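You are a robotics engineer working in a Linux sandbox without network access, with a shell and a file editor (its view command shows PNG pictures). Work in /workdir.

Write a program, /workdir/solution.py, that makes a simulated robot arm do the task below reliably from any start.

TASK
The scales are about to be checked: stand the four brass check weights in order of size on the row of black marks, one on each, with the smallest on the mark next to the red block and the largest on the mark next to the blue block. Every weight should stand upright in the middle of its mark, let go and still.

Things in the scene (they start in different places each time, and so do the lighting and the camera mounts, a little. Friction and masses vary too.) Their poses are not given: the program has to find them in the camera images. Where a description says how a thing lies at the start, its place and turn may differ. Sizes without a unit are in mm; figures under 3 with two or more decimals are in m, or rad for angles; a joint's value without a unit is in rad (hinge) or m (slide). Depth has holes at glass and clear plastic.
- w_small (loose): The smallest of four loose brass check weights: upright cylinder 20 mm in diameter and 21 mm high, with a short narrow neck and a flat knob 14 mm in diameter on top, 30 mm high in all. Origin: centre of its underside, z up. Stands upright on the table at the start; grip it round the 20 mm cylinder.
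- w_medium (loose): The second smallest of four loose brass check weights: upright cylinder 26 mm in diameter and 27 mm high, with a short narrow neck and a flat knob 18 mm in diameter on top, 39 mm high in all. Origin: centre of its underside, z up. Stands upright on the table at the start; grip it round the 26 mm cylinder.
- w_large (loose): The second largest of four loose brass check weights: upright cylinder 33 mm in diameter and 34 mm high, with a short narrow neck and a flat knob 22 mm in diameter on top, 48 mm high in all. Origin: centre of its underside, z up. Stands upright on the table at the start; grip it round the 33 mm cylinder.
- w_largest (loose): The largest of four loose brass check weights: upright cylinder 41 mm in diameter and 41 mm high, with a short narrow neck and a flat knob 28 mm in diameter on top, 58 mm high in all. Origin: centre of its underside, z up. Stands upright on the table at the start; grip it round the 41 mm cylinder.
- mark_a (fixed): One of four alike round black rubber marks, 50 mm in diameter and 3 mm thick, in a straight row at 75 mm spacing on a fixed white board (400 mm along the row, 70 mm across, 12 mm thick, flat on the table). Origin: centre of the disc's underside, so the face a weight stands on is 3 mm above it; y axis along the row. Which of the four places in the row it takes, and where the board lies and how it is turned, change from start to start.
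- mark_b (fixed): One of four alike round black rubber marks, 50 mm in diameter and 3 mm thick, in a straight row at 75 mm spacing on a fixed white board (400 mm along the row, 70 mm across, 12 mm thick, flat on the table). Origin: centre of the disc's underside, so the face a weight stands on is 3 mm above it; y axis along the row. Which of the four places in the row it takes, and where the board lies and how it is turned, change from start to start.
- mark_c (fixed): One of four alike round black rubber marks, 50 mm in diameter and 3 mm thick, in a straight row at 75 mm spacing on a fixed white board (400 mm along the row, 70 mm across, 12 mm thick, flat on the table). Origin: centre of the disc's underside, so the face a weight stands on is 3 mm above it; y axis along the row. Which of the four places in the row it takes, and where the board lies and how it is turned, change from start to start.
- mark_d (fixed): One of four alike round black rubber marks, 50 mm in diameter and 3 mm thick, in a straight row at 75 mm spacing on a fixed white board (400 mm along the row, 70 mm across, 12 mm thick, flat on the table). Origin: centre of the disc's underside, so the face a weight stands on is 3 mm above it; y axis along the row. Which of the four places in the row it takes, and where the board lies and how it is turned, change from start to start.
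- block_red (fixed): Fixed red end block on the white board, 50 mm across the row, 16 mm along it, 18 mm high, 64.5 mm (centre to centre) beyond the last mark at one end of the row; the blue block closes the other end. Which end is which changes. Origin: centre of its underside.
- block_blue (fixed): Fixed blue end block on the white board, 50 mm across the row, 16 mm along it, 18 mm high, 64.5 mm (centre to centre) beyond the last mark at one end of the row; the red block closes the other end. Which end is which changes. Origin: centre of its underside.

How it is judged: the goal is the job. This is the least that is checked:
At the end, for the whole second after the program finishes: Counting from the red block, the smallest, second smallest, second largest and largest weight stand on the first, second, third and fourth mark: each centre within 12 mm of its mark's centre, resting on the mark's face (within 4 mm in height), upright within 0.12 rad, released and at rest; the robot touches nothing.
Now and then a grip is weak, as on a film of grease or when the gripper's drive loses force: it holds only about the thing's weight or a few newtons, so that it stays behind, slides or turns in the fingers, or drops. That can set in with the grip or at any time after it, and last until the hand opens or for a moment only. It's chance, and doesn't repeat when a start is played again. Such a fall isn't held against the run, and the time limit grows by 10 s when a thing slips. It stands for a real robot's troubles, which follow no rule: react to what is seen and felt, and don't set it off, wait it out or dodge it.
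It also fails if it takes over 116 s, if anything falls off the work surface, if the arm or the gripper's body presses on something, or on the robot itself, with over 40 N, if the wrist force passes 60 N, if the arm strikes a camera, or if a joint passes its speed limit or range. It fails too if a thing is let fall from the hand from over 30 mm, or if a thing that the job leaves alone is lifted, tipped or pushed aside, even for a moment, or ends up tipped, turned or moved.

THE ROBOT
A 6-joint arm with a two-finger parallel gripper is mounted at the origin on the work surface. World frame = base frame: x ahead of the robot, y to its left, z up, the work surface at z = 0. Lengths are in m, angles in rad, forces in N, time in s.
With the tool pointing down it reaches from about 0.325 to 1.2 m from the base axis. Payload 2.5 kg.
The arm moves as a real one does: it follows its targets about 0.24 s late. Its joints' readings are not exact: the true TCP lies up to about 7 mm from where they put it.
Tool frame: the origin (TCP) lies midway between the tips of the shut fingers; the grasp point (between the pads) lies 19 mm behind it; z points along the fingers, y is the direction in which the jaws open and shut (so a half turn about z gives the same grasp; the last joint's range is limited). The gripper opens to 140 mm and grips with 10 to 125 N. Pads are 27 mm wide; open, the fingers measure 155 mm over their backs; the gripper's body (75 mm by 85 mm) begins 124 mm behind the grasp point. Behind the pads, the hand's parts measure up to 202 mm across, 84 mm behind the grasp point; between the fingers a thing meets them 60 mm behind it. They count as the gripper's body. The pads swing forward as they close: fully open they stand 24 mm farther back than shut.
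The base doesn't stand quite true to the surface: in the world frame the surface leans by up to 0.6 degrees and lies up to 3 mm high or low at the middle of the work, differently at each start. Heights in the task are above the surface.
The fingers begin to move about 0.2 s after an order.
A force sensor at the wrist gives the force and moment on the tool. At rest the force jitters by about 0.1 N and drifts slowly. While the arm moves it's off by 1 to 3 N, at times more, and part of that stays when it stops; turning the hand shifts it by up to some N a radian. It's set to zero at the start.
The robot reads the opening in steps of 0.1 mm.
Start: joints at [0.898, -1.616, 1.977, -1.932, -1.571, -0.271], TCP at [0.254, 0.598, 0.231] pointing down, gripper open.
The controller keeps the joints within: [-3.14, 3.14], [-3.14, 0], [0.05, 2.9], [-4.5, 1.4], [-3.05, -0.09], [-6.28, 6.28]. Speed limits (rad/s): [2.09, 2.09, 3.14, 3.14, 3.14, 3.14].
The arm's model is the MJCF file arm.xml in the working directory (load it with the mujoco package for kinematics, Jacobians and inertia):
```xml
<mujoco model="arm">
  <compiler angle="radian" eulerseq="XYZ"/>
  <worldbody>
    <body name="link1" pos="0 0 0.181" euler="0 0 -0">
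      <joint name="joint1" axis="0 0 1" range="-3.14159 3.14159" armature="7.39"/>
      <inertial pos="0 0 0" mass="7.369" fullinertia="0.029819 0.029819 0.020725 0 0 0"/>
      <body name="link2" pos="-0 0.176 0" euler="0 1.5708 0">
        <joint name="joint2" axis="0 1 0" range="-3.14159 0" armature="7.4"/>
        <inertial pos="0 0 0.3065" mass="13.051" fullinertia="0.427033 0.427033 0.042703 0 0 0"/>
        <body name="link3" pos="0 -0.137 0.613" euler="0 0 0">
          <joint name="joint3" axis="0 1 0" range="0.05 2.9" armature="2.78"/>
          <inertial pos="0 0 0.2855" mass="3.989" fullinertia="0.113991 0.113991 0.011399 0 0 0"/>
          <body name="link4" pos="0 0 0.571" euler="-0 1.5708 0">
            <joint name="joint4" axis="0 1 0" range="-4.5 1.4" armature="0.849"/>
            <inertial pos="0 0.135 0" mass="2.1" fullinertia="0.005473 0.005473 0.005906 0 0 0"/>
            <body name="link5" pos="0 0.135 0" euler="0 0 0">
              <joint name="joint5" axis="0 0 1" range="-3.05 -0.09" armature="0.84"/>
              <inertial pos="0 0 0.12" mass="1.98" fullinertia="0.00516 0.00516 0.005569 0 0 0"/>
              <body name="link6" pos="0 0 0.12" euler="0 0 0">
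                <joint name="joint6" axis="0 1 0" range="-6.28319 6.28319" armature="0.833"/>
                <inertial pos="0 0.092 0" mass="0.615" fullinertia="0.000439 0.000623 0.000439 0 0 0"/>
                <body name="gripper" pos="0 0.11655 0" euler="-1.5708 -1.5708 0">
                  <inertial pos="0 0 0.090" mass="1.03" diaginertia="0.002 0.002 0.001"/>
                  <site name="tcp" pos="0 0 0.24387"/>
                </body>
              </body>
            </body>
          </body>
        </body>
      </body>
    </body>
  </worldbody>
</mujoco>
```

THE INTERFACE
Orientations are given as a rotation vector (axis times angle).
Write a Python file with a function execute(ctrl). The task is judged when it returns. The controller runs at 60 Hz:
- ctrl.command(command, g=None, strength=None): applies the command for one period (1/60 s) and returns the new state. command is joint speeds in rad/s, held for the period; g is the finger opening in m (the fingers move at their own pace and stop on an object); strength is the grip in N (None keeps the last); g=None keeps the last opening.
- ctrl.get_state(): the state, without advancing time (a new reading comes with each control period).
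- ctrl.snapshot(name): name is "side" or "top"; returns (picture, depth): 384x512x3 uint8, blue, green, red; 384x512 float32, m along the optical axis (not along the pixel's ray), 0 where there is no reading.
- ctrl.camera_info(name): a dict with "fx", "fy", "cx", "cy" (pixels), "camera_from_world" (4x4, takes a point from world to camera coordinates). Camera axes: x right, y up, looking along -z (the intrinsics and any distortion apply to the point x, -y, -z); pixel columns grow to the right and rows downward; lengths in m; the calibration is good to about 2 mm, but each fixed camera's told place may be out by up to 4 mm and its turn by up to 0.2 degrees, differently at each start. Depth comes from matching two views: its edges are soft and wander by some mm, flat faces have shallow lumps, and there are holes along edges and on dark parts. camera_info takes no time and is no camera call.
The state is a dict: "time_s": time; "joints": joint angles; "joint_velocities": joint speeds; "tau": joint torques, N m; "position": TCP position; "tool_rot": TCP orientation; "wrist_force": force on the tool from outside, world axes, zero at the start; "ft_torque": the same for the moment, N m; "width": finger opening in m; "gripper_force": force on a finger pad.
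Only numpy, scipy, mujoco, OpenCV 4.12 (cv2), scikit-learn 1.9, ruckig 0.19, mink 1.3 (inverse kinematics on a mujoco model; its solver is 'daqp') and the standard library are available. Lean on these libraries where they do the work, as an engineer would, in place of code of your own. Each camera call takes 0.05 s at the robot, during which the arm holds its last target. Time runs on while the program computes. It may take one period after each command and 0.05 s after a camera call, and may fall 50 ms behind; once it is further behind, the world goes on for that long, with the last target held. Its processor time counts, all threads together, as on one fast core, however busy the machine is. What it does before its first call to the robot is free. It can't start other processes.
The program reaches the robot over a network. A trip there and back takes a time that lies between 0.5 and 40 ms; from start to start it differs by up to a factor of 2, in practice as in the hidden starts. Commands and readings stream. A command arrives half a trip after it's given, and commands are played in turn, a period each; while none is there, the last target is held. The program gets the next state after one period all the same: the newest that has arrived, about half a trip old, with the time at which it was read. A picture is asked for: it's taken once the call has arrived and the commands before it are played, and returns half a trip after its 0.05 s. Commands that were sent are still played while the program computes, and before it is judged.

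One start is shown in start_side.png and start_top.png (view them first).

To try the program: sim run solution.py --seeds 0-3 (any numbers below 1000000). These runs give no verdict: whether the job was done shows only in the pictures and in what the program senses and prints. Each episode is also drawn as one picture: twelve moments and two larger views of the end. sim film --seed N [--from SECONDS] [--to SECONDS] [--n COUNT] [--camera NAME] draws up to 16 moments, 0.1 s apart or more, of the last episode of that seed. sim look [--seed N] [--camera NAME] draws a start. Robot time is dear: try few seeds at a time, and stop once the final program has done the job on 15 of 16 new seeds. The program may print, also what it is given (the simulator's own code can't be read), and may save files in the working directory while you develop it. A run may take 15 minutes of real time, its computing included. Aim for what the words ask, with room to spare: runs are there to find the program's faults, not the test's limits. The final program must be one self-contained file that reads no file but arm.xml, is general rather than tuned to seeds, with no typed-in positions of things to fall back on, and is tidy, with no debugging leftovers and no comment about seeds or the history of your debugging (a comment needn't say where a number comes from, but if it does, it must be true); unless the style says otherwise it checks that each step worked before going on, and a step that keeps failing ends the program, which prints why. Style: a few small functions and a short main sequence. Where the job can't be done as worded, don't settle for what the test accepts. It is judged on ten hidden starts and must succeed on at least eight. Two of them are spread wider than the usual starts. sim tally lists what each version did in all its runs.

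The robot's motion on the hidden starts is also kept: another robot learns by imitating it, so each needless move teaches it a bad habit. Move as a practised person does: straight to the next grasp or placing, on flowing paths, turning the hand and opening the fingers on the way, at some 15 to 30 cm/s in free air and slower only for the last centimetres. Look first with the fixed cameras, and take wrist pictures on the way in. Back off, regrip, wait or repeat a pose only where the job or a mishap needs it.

View /workdir/start_side.png

View /workdir/start_top.png

```bash
cd /workdir; ls -la; sim --help; cat arm.xml | head -5; nproc
```

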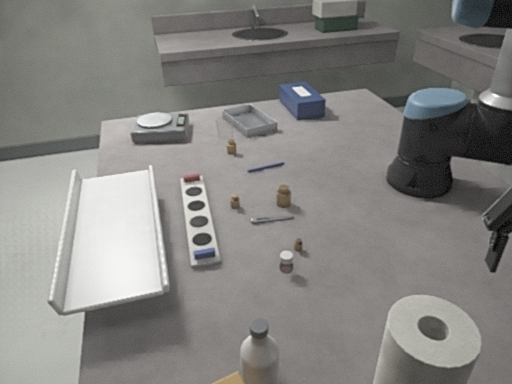

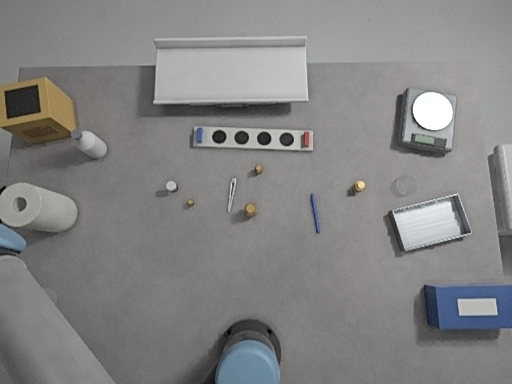

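```text
total 512
drwxr-xr-x  3 agent agent   4096 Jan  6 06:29 .
drwxr-xr-x 23 root  root    4096 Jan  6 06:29 ..
-rw-r--r--  1 agent agent   1916 Jan  1  1970 arm.xml
drwxr-xr-x  2 agent agent   4096 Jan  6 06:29 pics
-rw-r--r--  1 agent agent 256625 Jan  1  1970 start_side.png
-rw-r--r--  1 agent agent 249756 Jan  1  1970 start_top.png
usage: sim [-h] {run,look,film,tally} ...

positional arguments:
  {run,look,film,tally}

options:
  -h, --help            show this help message and exit
<mujoco model="arm">
  <compiler angle="radian" eulerseq="XYZ"/>
  <worldbody>
    <body name="link1" pos="0 0 0.181" euler="0 0 -0">
      <joint name="joint1" axis="0 0 1" range="-3.14159 3.14159" armature="7.39"/>
4
```

```bash
cd /workdir; ls pics; for c in run look film tally; do sim $c --help; done; sim tally; python -c "import cv2,mujoco,mink,ruckig;print(mujoco.__version__)"; python -c "import matplotlib"
```

```text
usage: sim run [-h] [--seeds SEEDS] [--film] program

positional arguments:
  program

options:
  -h, --help     show this help message and exit
  --seeds SEEDS
  --film
usage: sim look [-h] [--seed SEED] [--camera CAMERA]

options:
  -h, --help       show this help message and exit
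  --seed SEED
  --camera CAMERA
usage: sim film [-h] [--seed SEED] [--from START] [--to STOP] [--n N]
                [--camera CAMERA]

options:
  -h, --help       show this help message and exit
  --seed SEED
  --from START
  --to STOP
  --n N
  --camera CAMERA
usage: sim tally [-h] [program]

positional arguments:
  program

options:
  -h, --help  show this help message and exit
no runs yet
3.10.0
Traceback (most recent call last):
  File "<string>", line 1, in <module>
    import matplotlib
ModuleNotFoundError: No module named 'matplotlib'
```

```bash
cd /workdir; mkdir -p data; cat > grab.py <<'E'
import numpy as np, pickle, time, os
def execute(ctrl):
    d={'state':ctrl.get_state()}
    for n in ('top','side'):
        d[n+'_info']=ctrl.camera_info(n)
        d[n]=[ctrl.snapshot(n) for _ in range(4)]
    k=len(os.listdir('data'))
    pickle.dump(d,open(f'data/{k}.pkl','wb'))
    print(k, ctrl.get_state(), d['top_info'], d['side_info'])
E
time sim run grab.py --seeds 0-1; ls data pics
```

```text
seed 0: ran (1.87 s)
  peaks (forces smoothed over 0.04 s; joint_speed as a share of its limit): {'wrist_N': 0.03, 'joint_speed': 0.0}
  printed:
    1 {'time_s': 0.5583, 'joints': array([ 0.8980121 , -1.61629783,  1.97740326, -1.93190343, -1.57079966,
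           -0.27099525]), 'joint_velocities': array([ 6.05658123e-06, -1.21511661e-04, -1.38061829e-03, -1.27417450e-03,
           -2.84631631e-04,  3.10669848e-05]), 'tau': array([-1.60493528e-04, -4.05108775e+01, -4.45951646e+01, -4.23605526e+00,
            3.80658603e-03, -4.58356510e-03]), 'position': array([0.2542013 , 0.59824678, 0.23121053]), 'tool_rot': array([2.62004224e+00, 1.73348387e+00, 4.11454464e-06]), 'wrist_force': array([-0.22596455, -0.04454831,  0.02345867]), 'ft_torque': array([ 0.00235596, -0.00044242,  0.00165488]), 'gripper_force': 0.0, 'width': 0.13996799999999998} {'fx': 367.1606981842377, 'fy': 367.1606981842377, 'cx': 250.56473335811583, 'cy': 188.9405224200129, 'camera_from_world': array([[-0.02267584, -0.99971324, -0.00769666, -0.017176  ],
           [ 0.97387106, -0.02382845,  0.22584808, -0.50610662],
           [-0.22596672, -0.00237426,  0.97413213, -1.07014792],
           [ 0.        ,  0.        ,  0.        ,  1.        ]])} {'fx': 414.4156155292111, 'fy': 414.4156155292111, 'cx': 258.8454647983333, 'cy': 191.61441235232786, 'camera_from_world': array([[-0.9674754 ,  0.25232782,  0.01794504,  0.50151768],
           [-0.1263256 , -0.5433804 ,  0.82992746,  0.01287313],
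           [ 0.21916477,  0.80066748,  0.55758263, -1.25730514],
           [ 0.        ,  0.        ,  0.        ,  1.        ]])}
seed 1: ran (1.83 s)
  peaks (forces smoothed over 0.04 s; joint_speed as a share of its limit): {'wrist_N': 0.03, 'joint_speed': 0.0}
  printed:
    0 {'time_s': 0.525, 'joints': array([ 0.89801495, -1.61629562,  1.97740959, -1.93189526, -1.57079169,
           -0.27100482]), 'joint_velocities': array([-0.00036398, -0.0007489 ,  0.00029913,  0.00105882, -0.00198167,
            0.00063537]), 'tau': array([-4.38449795e-01, -3.97293119e+01, -4.47791838e+01, -4.25611739e+00,
            5.47162845e-03,  2.07267851e-03]), 'position': array([0.25419336, 0.5982443 , 0.23120403]), 'tool_rot': array([ 2.62003351e+00,  1.73350148e+00, -2.47073770e-05]), 'wrist_force': array([ 0.15163892,  0.03096881, -0.00287012]), 'ft_torque': array([-0.00287736, -0.00461177,  0.00644825]), 'gripper_force': 0.0, 'width': 0.13996799999999998} {'fx': 367.1606981842377, 'fy': 367.1606981842377, 'cx': 250.56473335811583, 'cy': 188.9405224200129, 'camera_from_world': array([[-0.03861682, -0.99922389, -0.00776944,  0.00376746],
           [ 0.97350056, -0.03937427,  0.22526944, -0.50480493],
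           [-0.22540052,  0.00113563,  0.97426553, -1.09305181],
           [ 0.        ,  0.        ,  0.        ,  1.        ]])} {'fx': 414.4156155292111, 'fy': 414.4156155292111, 'cx': 258.8454647983333, 'cy': 191.61441235232786, 'camera_from_world': array([[-0.96027999,  0.27880751, -0.01134518,  0.49220687],
           [-0.16476123, -0.53372532,  0.82945224,  0.04168306],
           [ 0.2252023 ,  0.79837564,  0.55846241, -1.27860499],
           [ 0.        ,  0.        ,  0.        ,  1.        ]])}
2 run
data:
0.pkl
1.pkl

pics:

real	0m10.256s
user	0m0.036s
sys	0m0.000s
```

```bash
cd /workdir; mv data/1.pkl data/s0.pkl; mv data/0.pkl data/s1.pkl; cat > grab.py <<'E'
import numpy as np, pickle
def execute(ctrl):
    d={'state':ctrl.get_state()}
    for n in ('top','side'):
        d[n+'_info']=ctrl.camera_info(n)
        d[n]=[ctrl.snapshot(n) for _ in range(4)]
    k='%08d'%(abs(d['top_info']['camera_from_world'][2,3])*1e7)
    pickle.dump(d,open(f'data/k{k}.pkl','wb'))
    print('KEY',k)
E
sim run grab.py --seeds 2-15 | awk '/^seed/{s=$2; sub(":","",s)} /KEY/{print "mv data/k"$2".pkl data/s"s".pkl"}' | sh; ls data pics
cat > view.py <<'E'
import pickle,cv2,numpy as np
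for cam in ('top','side'):
  for b in (0,1):
    ims=[pickle.load(open(f'data/s{i}.pkl','rb'))[cam][0][0] for i in range(b*8,b*8+8)]
    ims.append(ims[0]*0)
    cv2.imwrite(f'pics/m_{cam}{b}.png',np.vstack([np.hstack(ims[r*3:r*3+3]) for r in range(3)]))
E
python view.py
```

View /workdir/pics/m_top0.png

View /workdir/pics/m_top1.png

View /workdir/pics/m_side0.png

```text
data:
s0.pkl
s1.pkl
s10.pkl
s11.pkl
s12.pkl
s13.pkl
s14.pkl
s15.pkl
s2.pkl
s3.pkl
s4.pkl
s5.pkl
s6.pkl
s7.pkl
s8.pkl
s9.pkl

pics:
```

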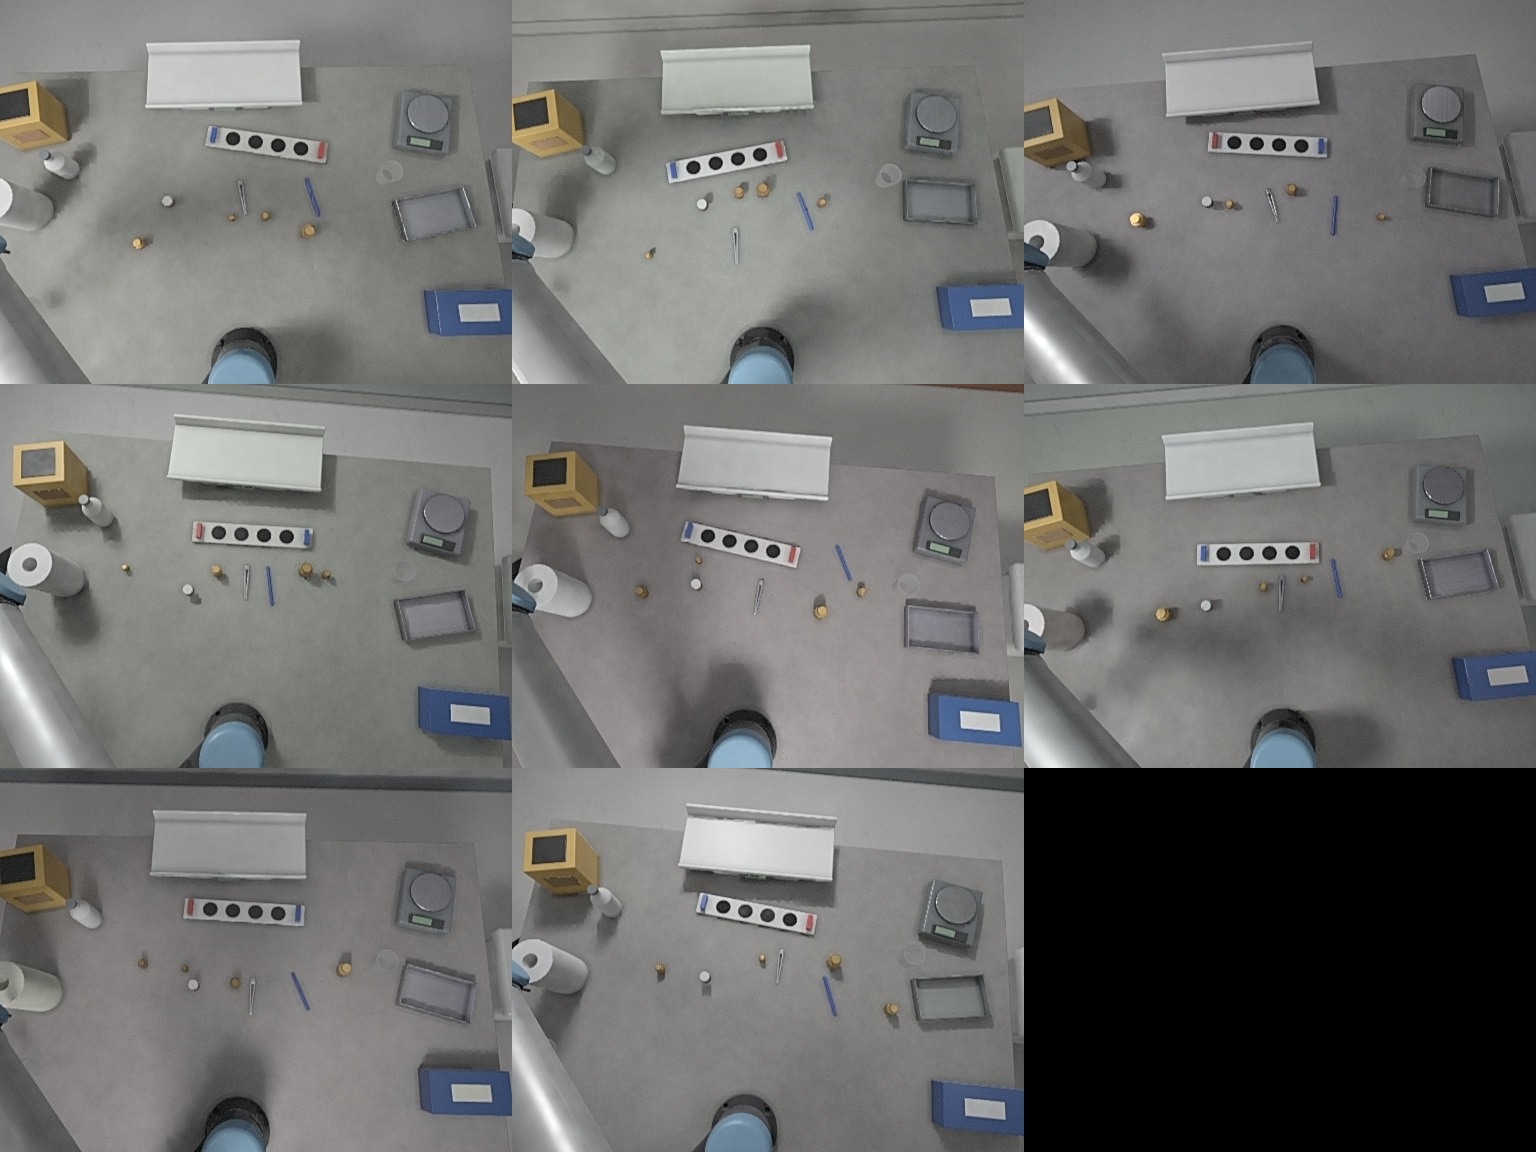

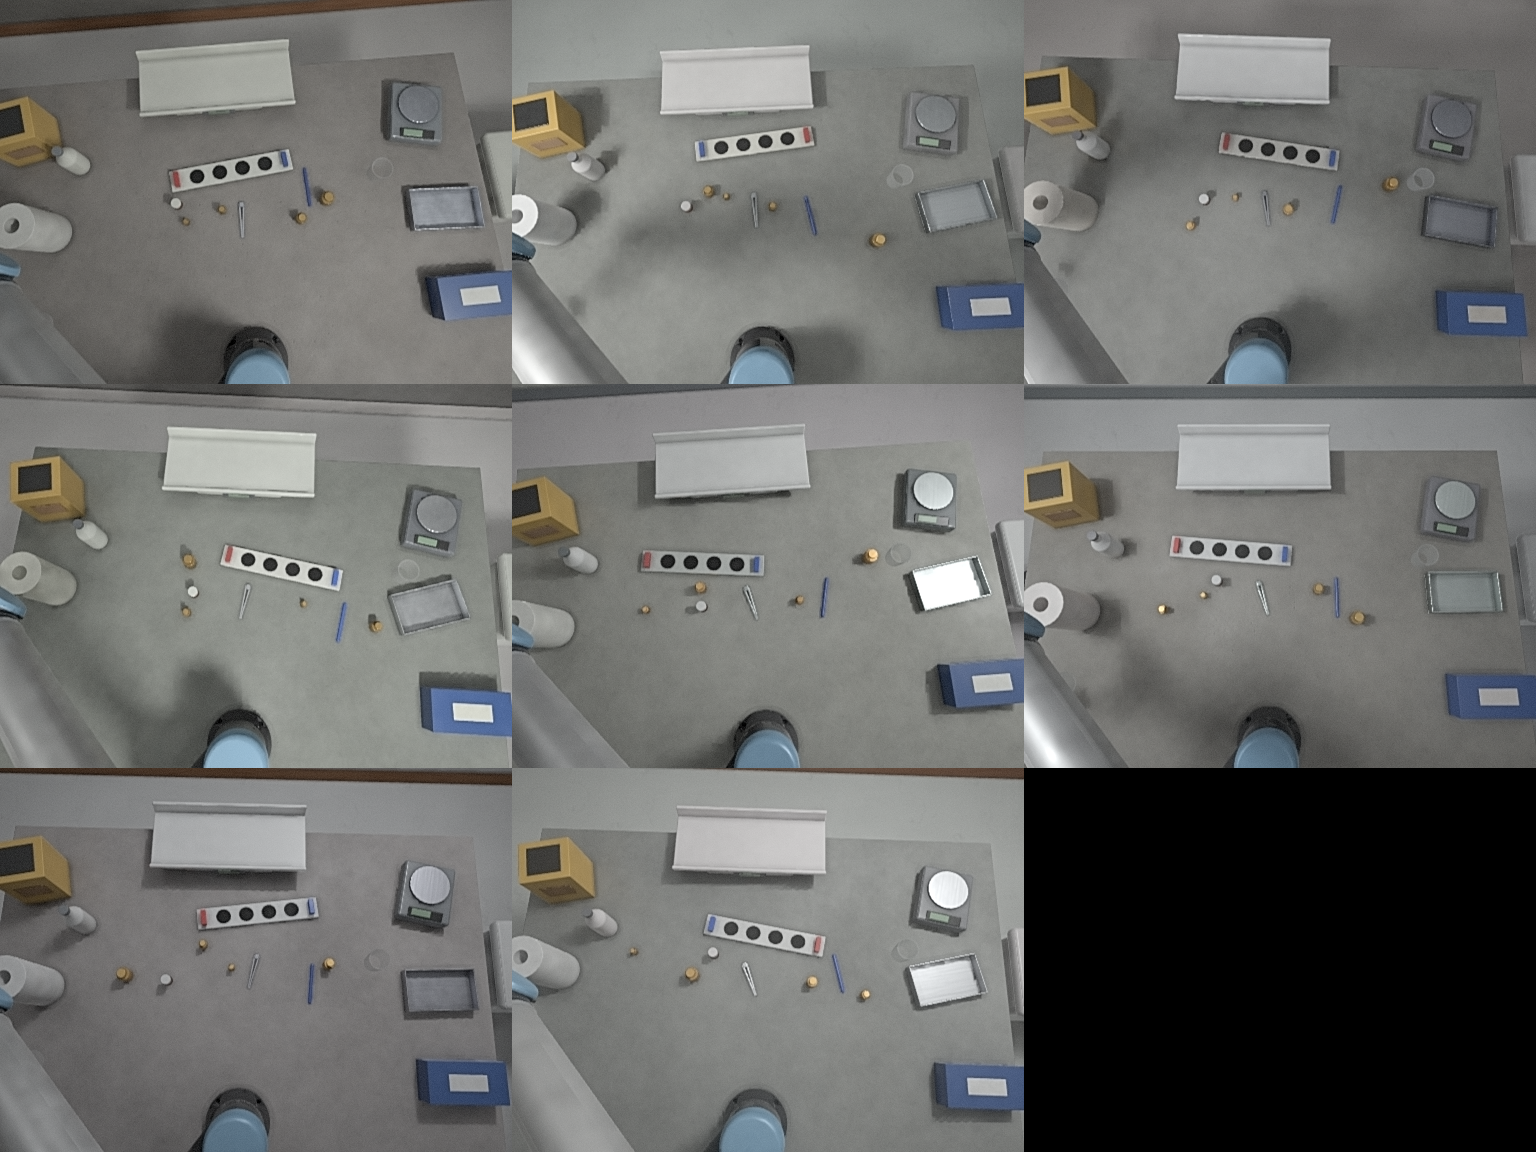

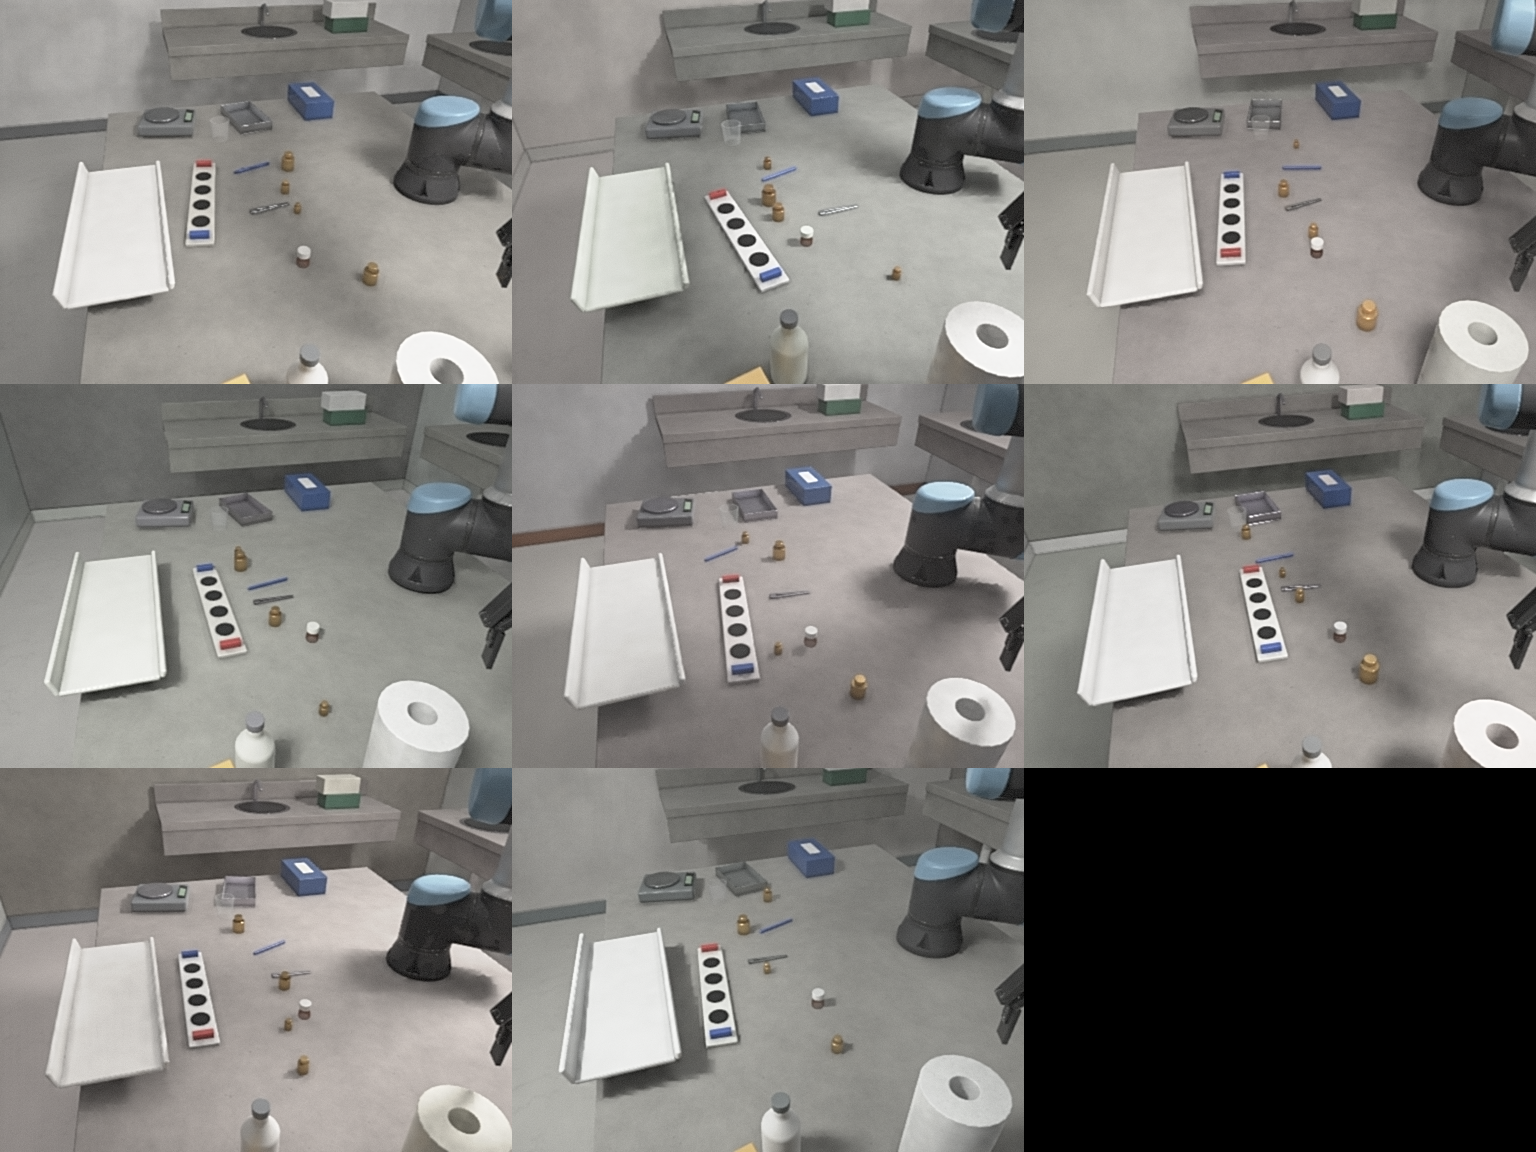

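```bash
cd /workdir; cat > v2.py <<'E'
import pickle,cv2,numpy as np,sys
def cloud(d,info):
    v,u=np.indices(d.shape)
    p=np.stack([(u-info['cx'])/info['fx']*d,-(v-info['cy'])/info['fy']*d,-d],-1)
    T=np.linalg.inv(info['camera_from_world'])
    return p@T[:3,:3].T+T[:3,3]
D=pickle.load(open(f'data/s{sys.argv[1]}.pkl','rb'))
out=[]
for cam,sl in (('top',(slice(60,260),slice(100,440))),('side',(slice(110,310),slice(50,390)))):
    im,d=D[cam][0]
    P=cloud(d,D[cam+'_info'])
    print(cam,np.linalg.inv(D[cam+'_info']['camera_from_world'])[:3,3], np.abs(D[cam][1][1]-d)[d>0].mean(), np.median(np.abs(D[cam][1][1]-d)[d>0]),np.abs(D[cam][1][0].astype(int)-im).mean())
    z=cv2.applyColorMap(np.clip((P[...,2]+.01)/.07*255,0,255).astype('u1'),cv2.COLORMAP_TURBO); z[d==0]=0
    out.append(np.hstack([cv2.resize(a[sl],None,fx=3,fy=3,interpolation=cv2.INTER_NEAREST) for a in (im,z)]))
    if cam=='top':
        for r in range(20,130,6): print(r,P[r,230].round(3))
        for u,v in ((20,200),(20,180),(60,160),(390,172),(420,120),(430,210),(167,201)): print(P[v,u].round(3))
cv2.imwrite('pics/z.png',np.vstack(out))
E
python v2.py 0
```

View /workdir/pics/z.png

```text
top [ 0.2506753  -0.03177162  1.15663648] 0.017122883 0.0026881099 2.1823560926649304
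20 [ 1.727  0.072 -0.744]
26 [ 1.692  0.073 -0.753]
32 [ 1.644  0.073 -0.743]
38 [ 1.608  0.073 -0.748]
44 [0.978 0.026 0.105]
50 [0.969 0.028 0.085]
56 [0.953 0.029 0.076]
62 [0.934 0.029 0.072]
68 [0.91  0.029 0.075]
74 [0.887 0.029 0.076]
80 [0.865 0.029 0.077]
86 [0.845 0.03  0.075]
92 [0.824 0.03  0.075]
98 [0.803 0.03  0.075]
104 [0.776 0.03  0.087]
110 [0.787 0.034 0.02 ]
116 [0.77  0.034 0.01 ]
122 [0.749 0.035 0.008]
128 [0.731 0.035 0.001]
[0.461 0.596 0.185]
[0.565 0.717 0.01 ]
[0.593 0.534 0.119]
[ 0.251 -0.032  1.157]
[ 0.718 -0.575  0.06 ]
[ 0.436 -0.597  0.   ]
[0.476 0.23  0.046]
side [0.76238922 0.88713148 0.68136799] 0.037208058 0.003600359 2.229153103298611
```

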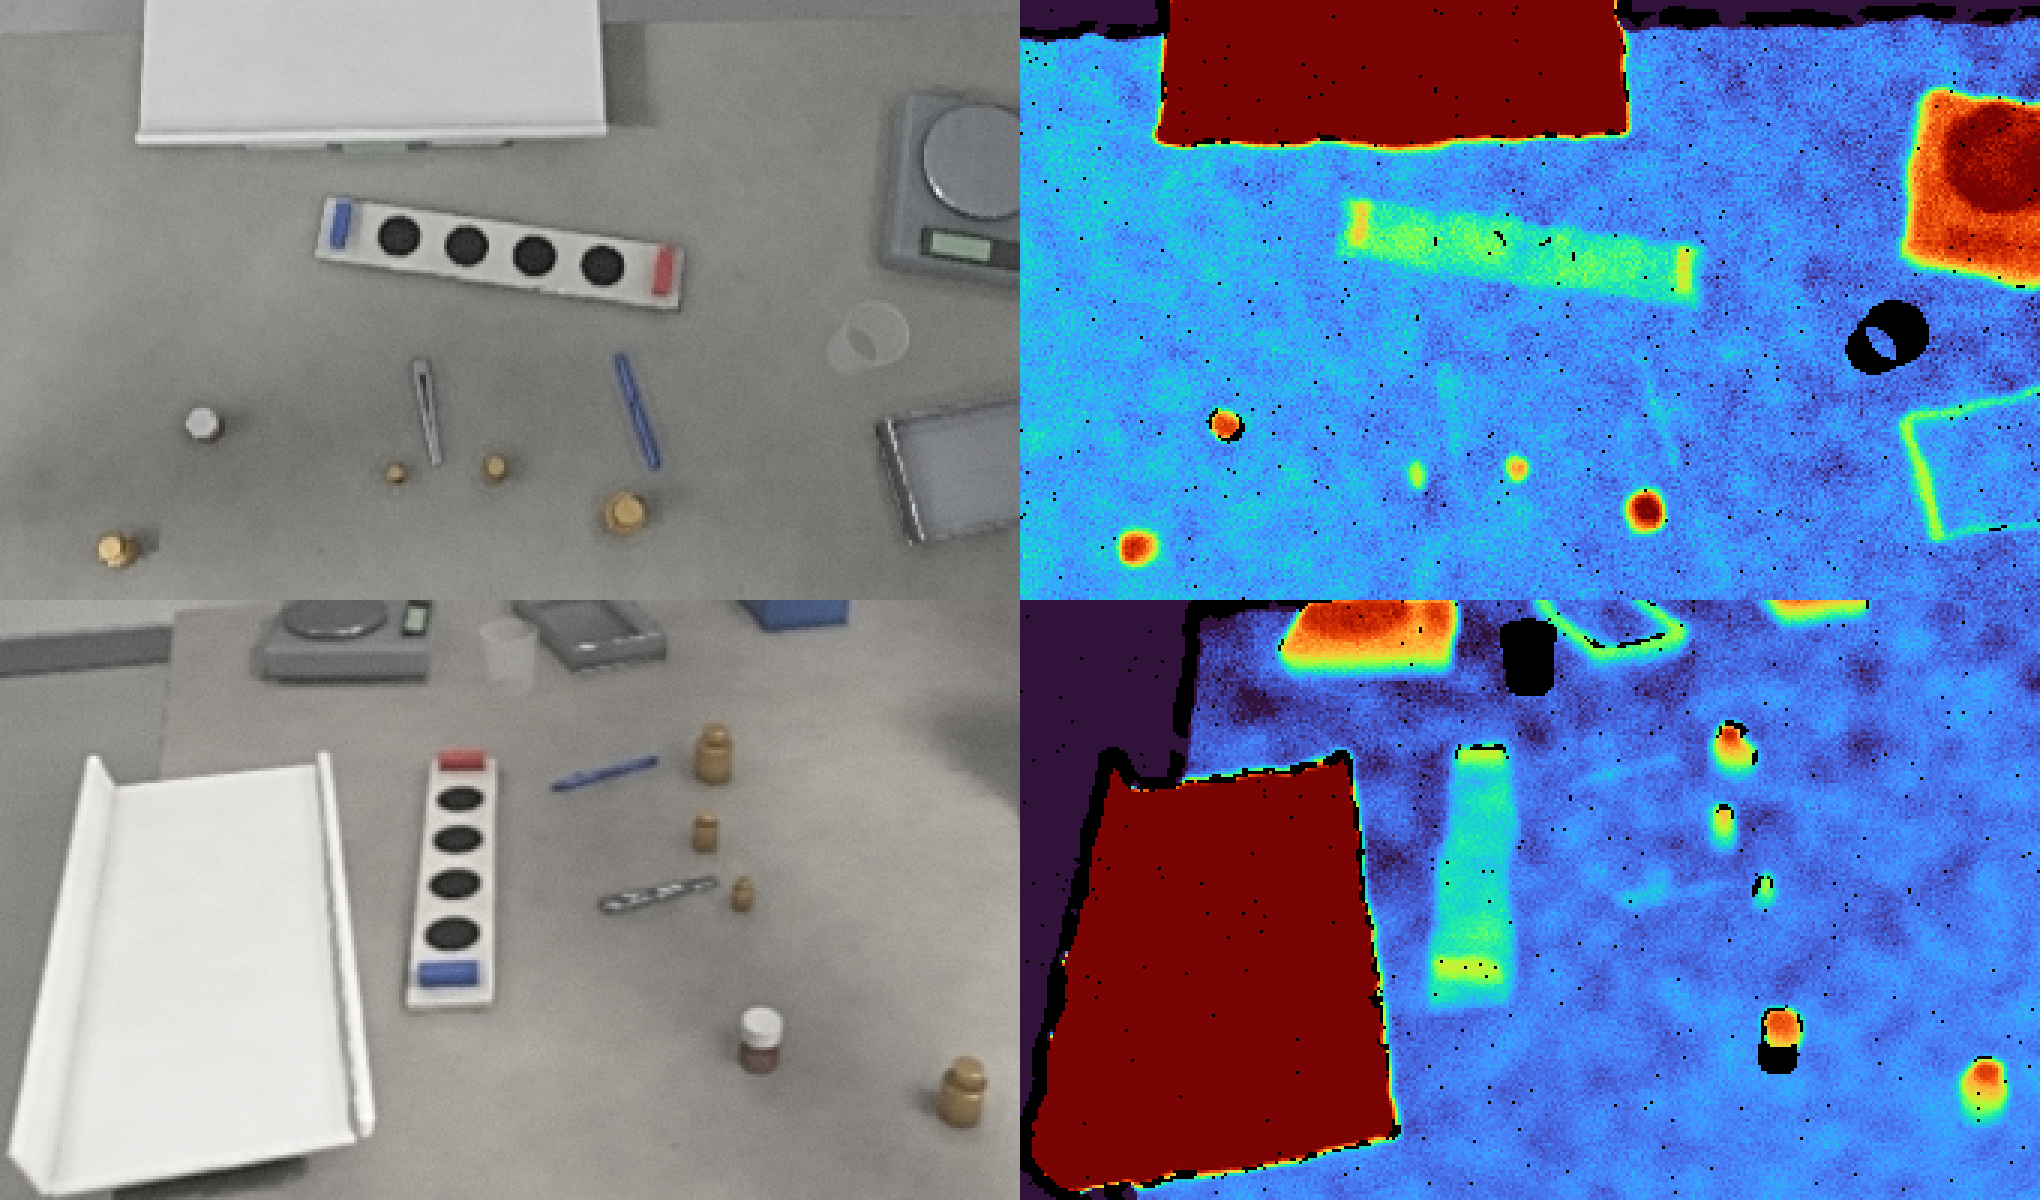

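```bash
cd /workdir; cat > v3.py <<'E'
import pickle,cv2,numpy as np,sys
from scipy import ndimage as ni
def cloud(d,info):
    v,u=np.indices(d.shape)
    p=np.stack([(u-info['cx'])/info['fx']*d,-(v-info['cy'])/info['fy']*d,-d],-1)
    T=np.linalg.inv(info['camera_from_world'])
    return p@T[:3,:3].T+T[:3,3]
rows=[]
for s in range(16):
    D=pickle.load(open(f'data/s{s}.pkl','rb')); row=[]; txt=''
    for cam in ('top','side'):
        im,d=D[cam][0]; P=cloud(d,D[cam+'_info'])
        m=(d>0)&(abs(P[...,2])<.015)&(P[...,0]>.25)&(P[...,0]<.8)&(abs(P[...,1])<.5)
        p=P[m]
        for t in (.008,.005,.005):
            A=np.c_[p[:,0]-.55,p[:,1],np.ones(len(p))]; c=np.linalg.lstsq(A,p[:,2],rcond=None)[0]; p=p[abs(A@c-p[:,2])<t]
        txt+=f' {cam} {(c*1000).round(1)}'
        f=im.astype('f4'); b,g,r=f.transpose(2,0,1)
        ch=((r+g)/2-b)/((r+g)/2+b+20); ch-=np.median(ch[m])
        lab,n=ni.label((ch>.1)&(P[...,0]>.3)&(P[...,0]<.8)&(abs(P[...,1])<.5)&(d>0))
        k=0
        for i in range(1,n+1):
            if (lab==i).sum()<12 or k>=5: continue
            v,u=map(int,ni.center_of_mass(lab==i)); k+=1
            if v>368: k-=1; continue
            a=im[v-16:v+16,u-16:u+16]; c=np.repeat(np.clip(ch[v-16:v+16,u-16:u+16]*600+30,0,255).astype('u1')[...,None],3,2)
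            row.append(np.hstack([a,c]))
        row+= [np.zeros((32,64,3),'u1')]*(5-k)
    print(s,txt); rows.append(np.hstack(row))
cv2.imwrite('pics/z.png',cv2.resize(np.vstack(rows),None,fx=3,fy=3,interpolation=cv2.INTER_NEAREST))
E
python v3.py
```

View /workdir/pics/z.png

```text
0  top [-0.2  6.7  3.8] side [-3.8  6.2 -0. ]
1  top [-8.8  3.4  3.2] side [-9.6 -1.6 -1.1]
2  top [ 4.9  6.9 -0.5] side [ 5.6  7.4 -5.1]
3  top [10.3  1.1  2.8] side [10.2 -1.4 -0.8]
4  top [-6.7 -1.9 -4.2] side [-8.6 -0.2 -2. ]
5  top [ 0.3  9.6 -1.9] side [-0.5  9.7 -0.8]
6  top [-6.8 -1.9  6.9] side [-3.7 -0.2  4.3]
7  top [6.9 6.8 3.6] side [4.9 6.2 3.9]
8  top [-4.   0.1  0.6] side [-6.8 -3.4  5.9]
9  top [-5.3 -3.4 -2.3] side [-8.5 -0.6 -8.1]
10  top [-6.8  5.8  3.1] side [-9.8  5.9  3.2]
11  top [ 1.  -3.9  4.8] side [ 3.6 -1.7 -3.9]
12  top [ 8.7 -2.4  4.2] side [ 5.2 -5.9  1.4]
13  top [-4.   2.8  4.7] side [-9.8  2.5  0.6]
14  top [ 5.2 -4.7 -2.9] side [ 4.8 -5.7 -2.6]
15  top [-0.1  8.5  0.8] side [0.1 7.2 0.1]
```

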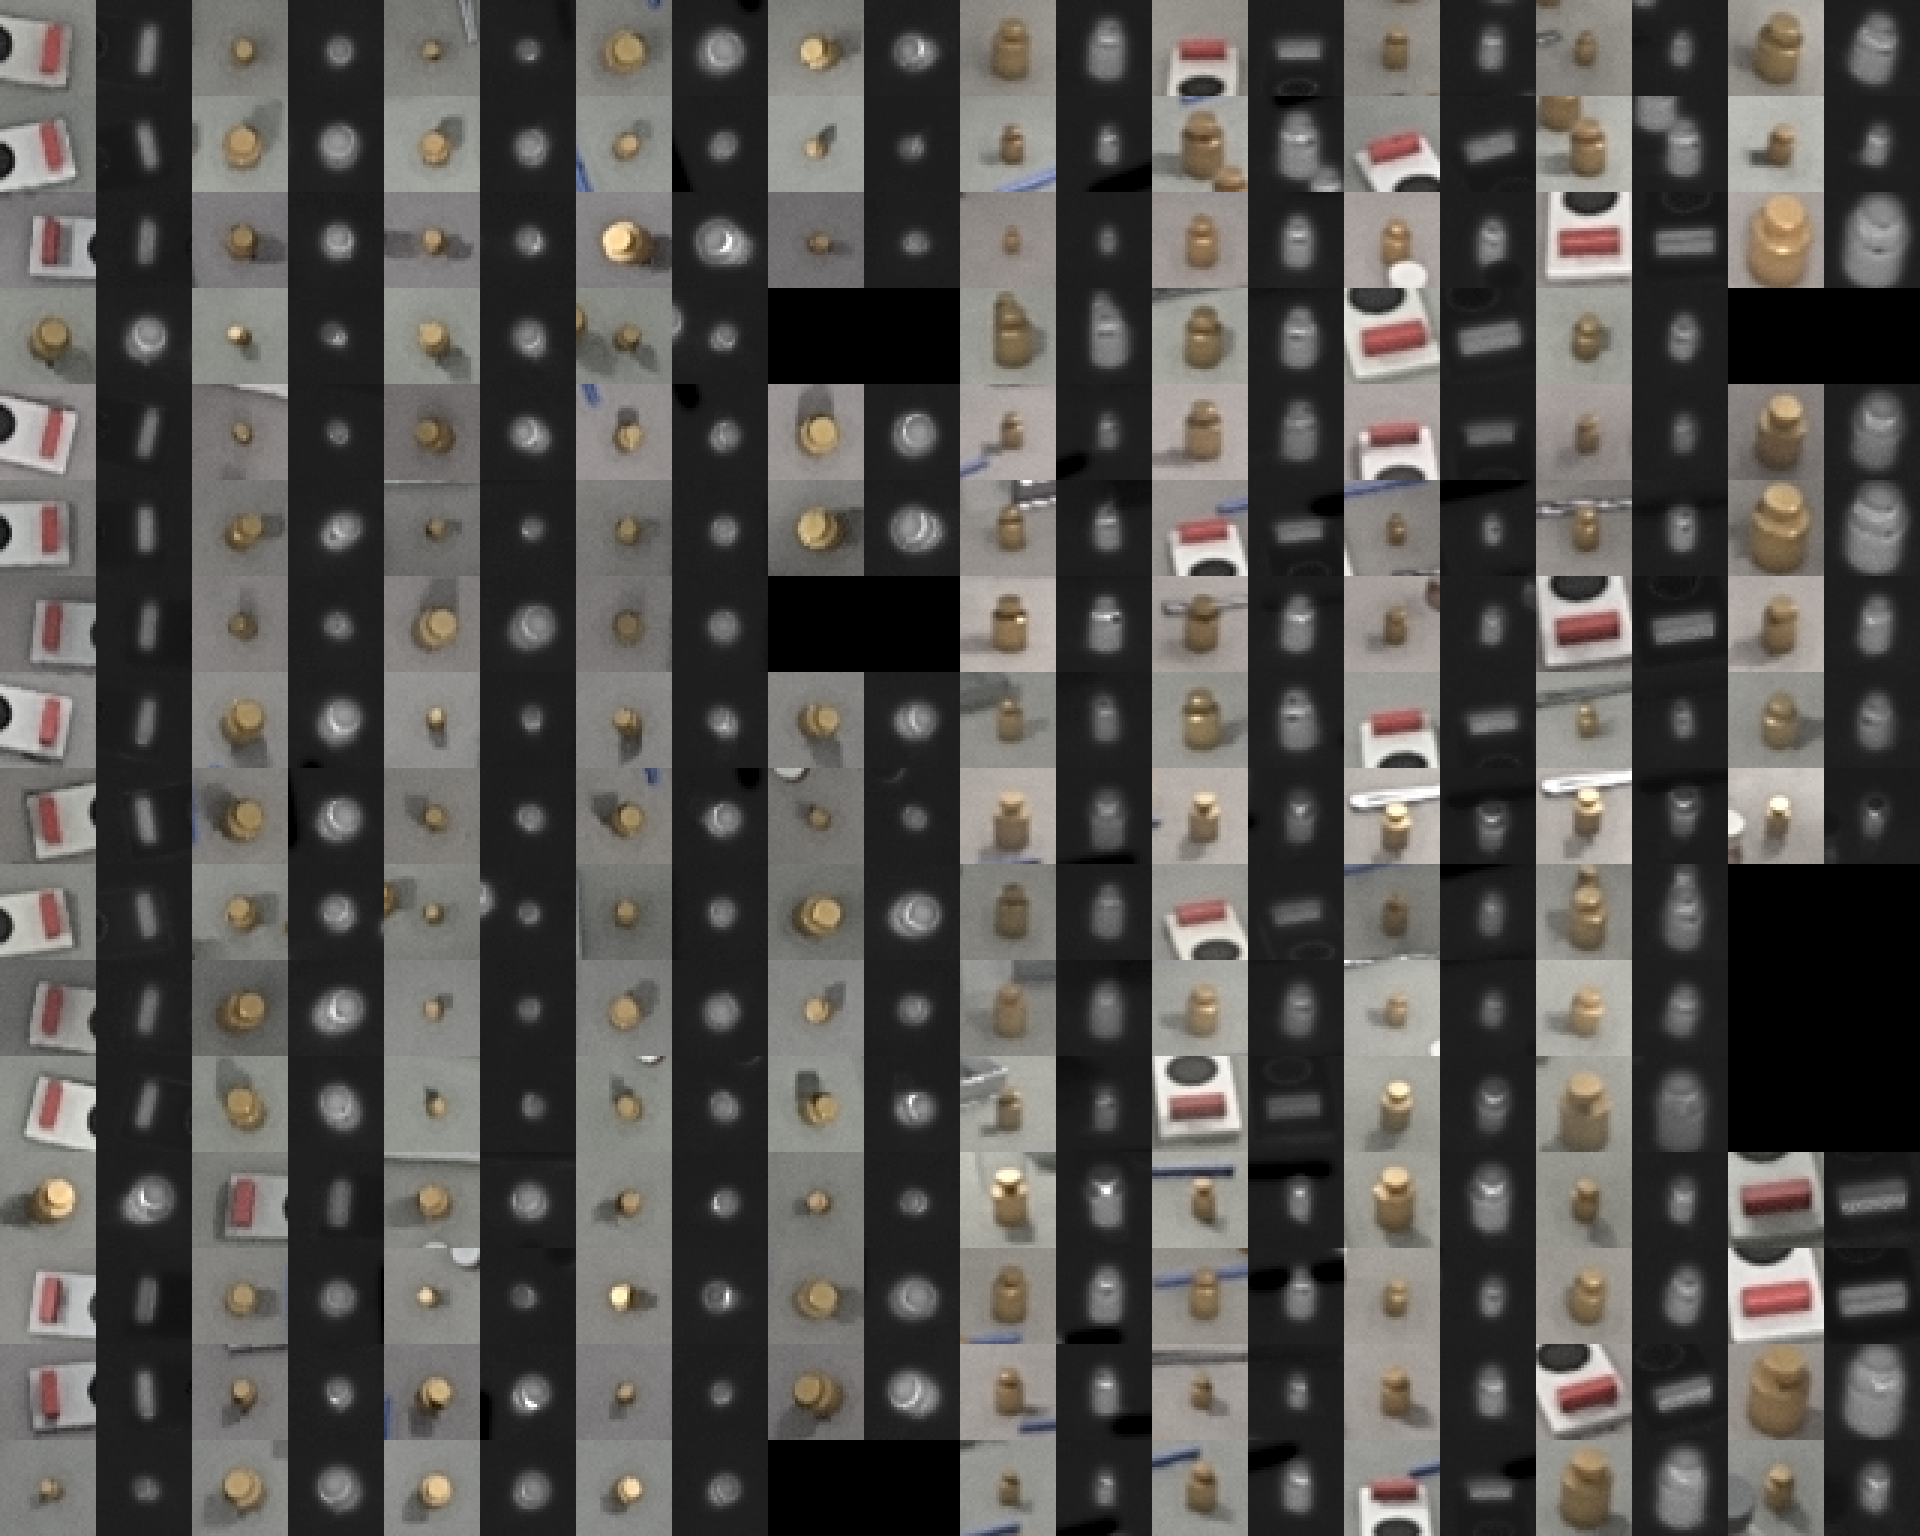

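```bash
cd /workdir; cat > exp1.py <<'E'
import numpy as np, pickle, mujoco, cv2
from scipy import ndimage as ni
from scipy.spatial.transform import Rotation as Rot
M=mujoco.MjModel.from_xml_path('arm.xml'); D=mujoco.MjData(M)
def fk(q):
    D.qpos[:]=q; mujoco.mj_kinematics(M,D); mujoco.mj_comPos(M,D); return D.site_xpos[0].copy(),D.site_xmat[0].reshape(3,3).copy()
def ik(q,p,R):
    for _ in range(3):
        p0,R0=fk(q); J=np.zeros((6,6)); mujoco.mj_jacSite(M,D,J[:3],J[3:],0)
        q=q+np.linalg.solve(J,np.r_[p-p0,Rot.from_matrix(R@R0.T).as_rotvec()])
    return q
def cloud(d,info):
    v,u=np.indices(d.shape)
    p=np.stack([(u-info['cx'])/info['fx']*d,-(v-info['cy'])/info['fy']*d,-d],-1)
    T=np.linalg.inv(info['camera_from_world'])
    return p@T[:3,:3].T+T[:3,3]
def down(a): # jaw direction azimuth
    y=np.array([np.cos(a),np.sin(a),0]); z=np.array([0,0,-1.]); return np.c_[np.cross(y,z),y,z]
def execute(ctrl):
    L={'log':[],'snaps':[],'info':{n:ctrl.camera_info(n) for n in('top','side')}}
    q=ctrl.get_state()['joints'].copy()
    def snap(tag): L['snaps'].append((tag,ctrl.get_state(),{n:ctrl.snapshot(n) for n in('top','side')}))
    def step(qn,**k):
        nonlocal q
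        s=ctrl.command((qn-q)*60,**k); q=qn; L['log'].append((q,s)); return s
    def move(p,R,T,wait=.5,**k):
        p0,R0=fk(q); rv=Rot.from_matrix(R@R0.T).as_rotvec(); n=int(T*60)
        for i in range(1,n+1):
            t=i/n; s=t**3*(10-15*t+6*t*t)
            step(ik(q,p0+s*(p-p0),Rot.from_rotvec(rv*s).as_matrix()@R0),**k)
        for i in range(int(wait*60)): step(q,**k)
    snap('start'); im,d=L['snaps'][0][2]['top']; P=cloud(d,L['info']['top'])
    b,g,r=im.astype('f4').transpose(2,0,1); ch=((r+g)/2-b)/((r+g)/2+b+20)
    roi=(P[...,0]>.35)&(P[...,0]<.75)&(abs(P[...,1])<.42)&(d>0)
    lab,n=ni.label((ch>.13)&roi&(g>.6*r)); i=np.argmax(np.bincount(lab.ravel())[1:])+1
    w=P[lab==i].mean(0); 
    lab,n=ni.label(roi&(r<55)&(abs(P[...,1])<.25)); mk=[P[lab==i].mean(0) for i in range(1,n+1) if (lab==i).sum()>100]; mk.sort(key=lambda p:p[1]); m=mk[0]
    print(w,mk,fk(q)[1])
    a=np.arctan2(*fk(q)[1][1::-1,1]); print(a); R=down(0 if abs(a)<np.pi/2 else np.pi)
    move(np.r_[.35,.35,.23],R,1.5,0,g=.075)
    move(np.r_[w[:2],.08],R,2.5); snap('hover')
    move(np.r_[w[:2],.018],R,1); snap('down')
    for i in range(70): step(q,g=0,strength=50)
    snap('grip')
    move(np.r_[w[:2],.09],R,1,0); move(np.r_[m[:2],.09],R,1.5,0); move(np.r_[m[:2],.05],R,.8); snap('above')
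    f0=ctrl.get_state()['wrist_force'][2]; p=np.r_[m[:2],.05]
    while p[2]>.015:
        p[2]-=.015/60; s=step(ik(q,p,R))
        if s['wrist_force'][2]-f0>3: break
    print('contact',p,s['position'],s['time_s'])
    for i in range(30): s=step(q)
    print(s['wrist_force'],f0)
    for i in range(50): step(q,g=.07)
    snap('open'); move(np.r_[m[:2],.12],R,1); snap('up')
    pickle.dump(L,open('data/e%08d.pkl'%(abs(L['info']['top']['camera_from_world'][2,3])*1e7),'wb'))
E
sim run exp1.py --seeds 0; ls data/e* pics
```

```text
seed 0: stopped at 13.19 s: the force at the wrist passed 60 N (13.19 s, 0.05 s of it while the program computed)
  peaks (forces smoothed over 0.04 s; joint_speed as a share of its limit): {'wrist_N': 61.66, 'joint_speed': 0.55}
  printed:
    [ 0.37445884 -0.20002173  0.04603035] [array([ 0.64772707, -0.19571718,  0.01680318]), array([ 0.66004561, -0.12162559,  0.01624735]), array([ 0.67285819, -0.04658594,  0.0193874 ]), array([0.6867155 , 0.0254859 , 0.01881823])] [[ 3.91059168e-01  9.20365540e-01 -4.73880495e-06]
     [ 9.20365540e-01 -3.91059168e-01 -1.45436665e-05]
     [-1.52386426e-05  1.32600134e-06 -1.00000000e+00]]
    -0.40178212395226004
    contact [ 0.64772707 -0.19571718  0.03      ] [ 0.64740674 -0.19550363  0.03339901] 13.05
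seed 0 drawn, picture: /workdir/pics/film_17_0.png
1 run
pics:
film_17_0.png
m_side0.png
m_side1.png
m_top0.png
m_top1.png
z.png
ls: cannot access 'data/e*': No such file or directory
```

View /workdir/pics/film_17_0.png

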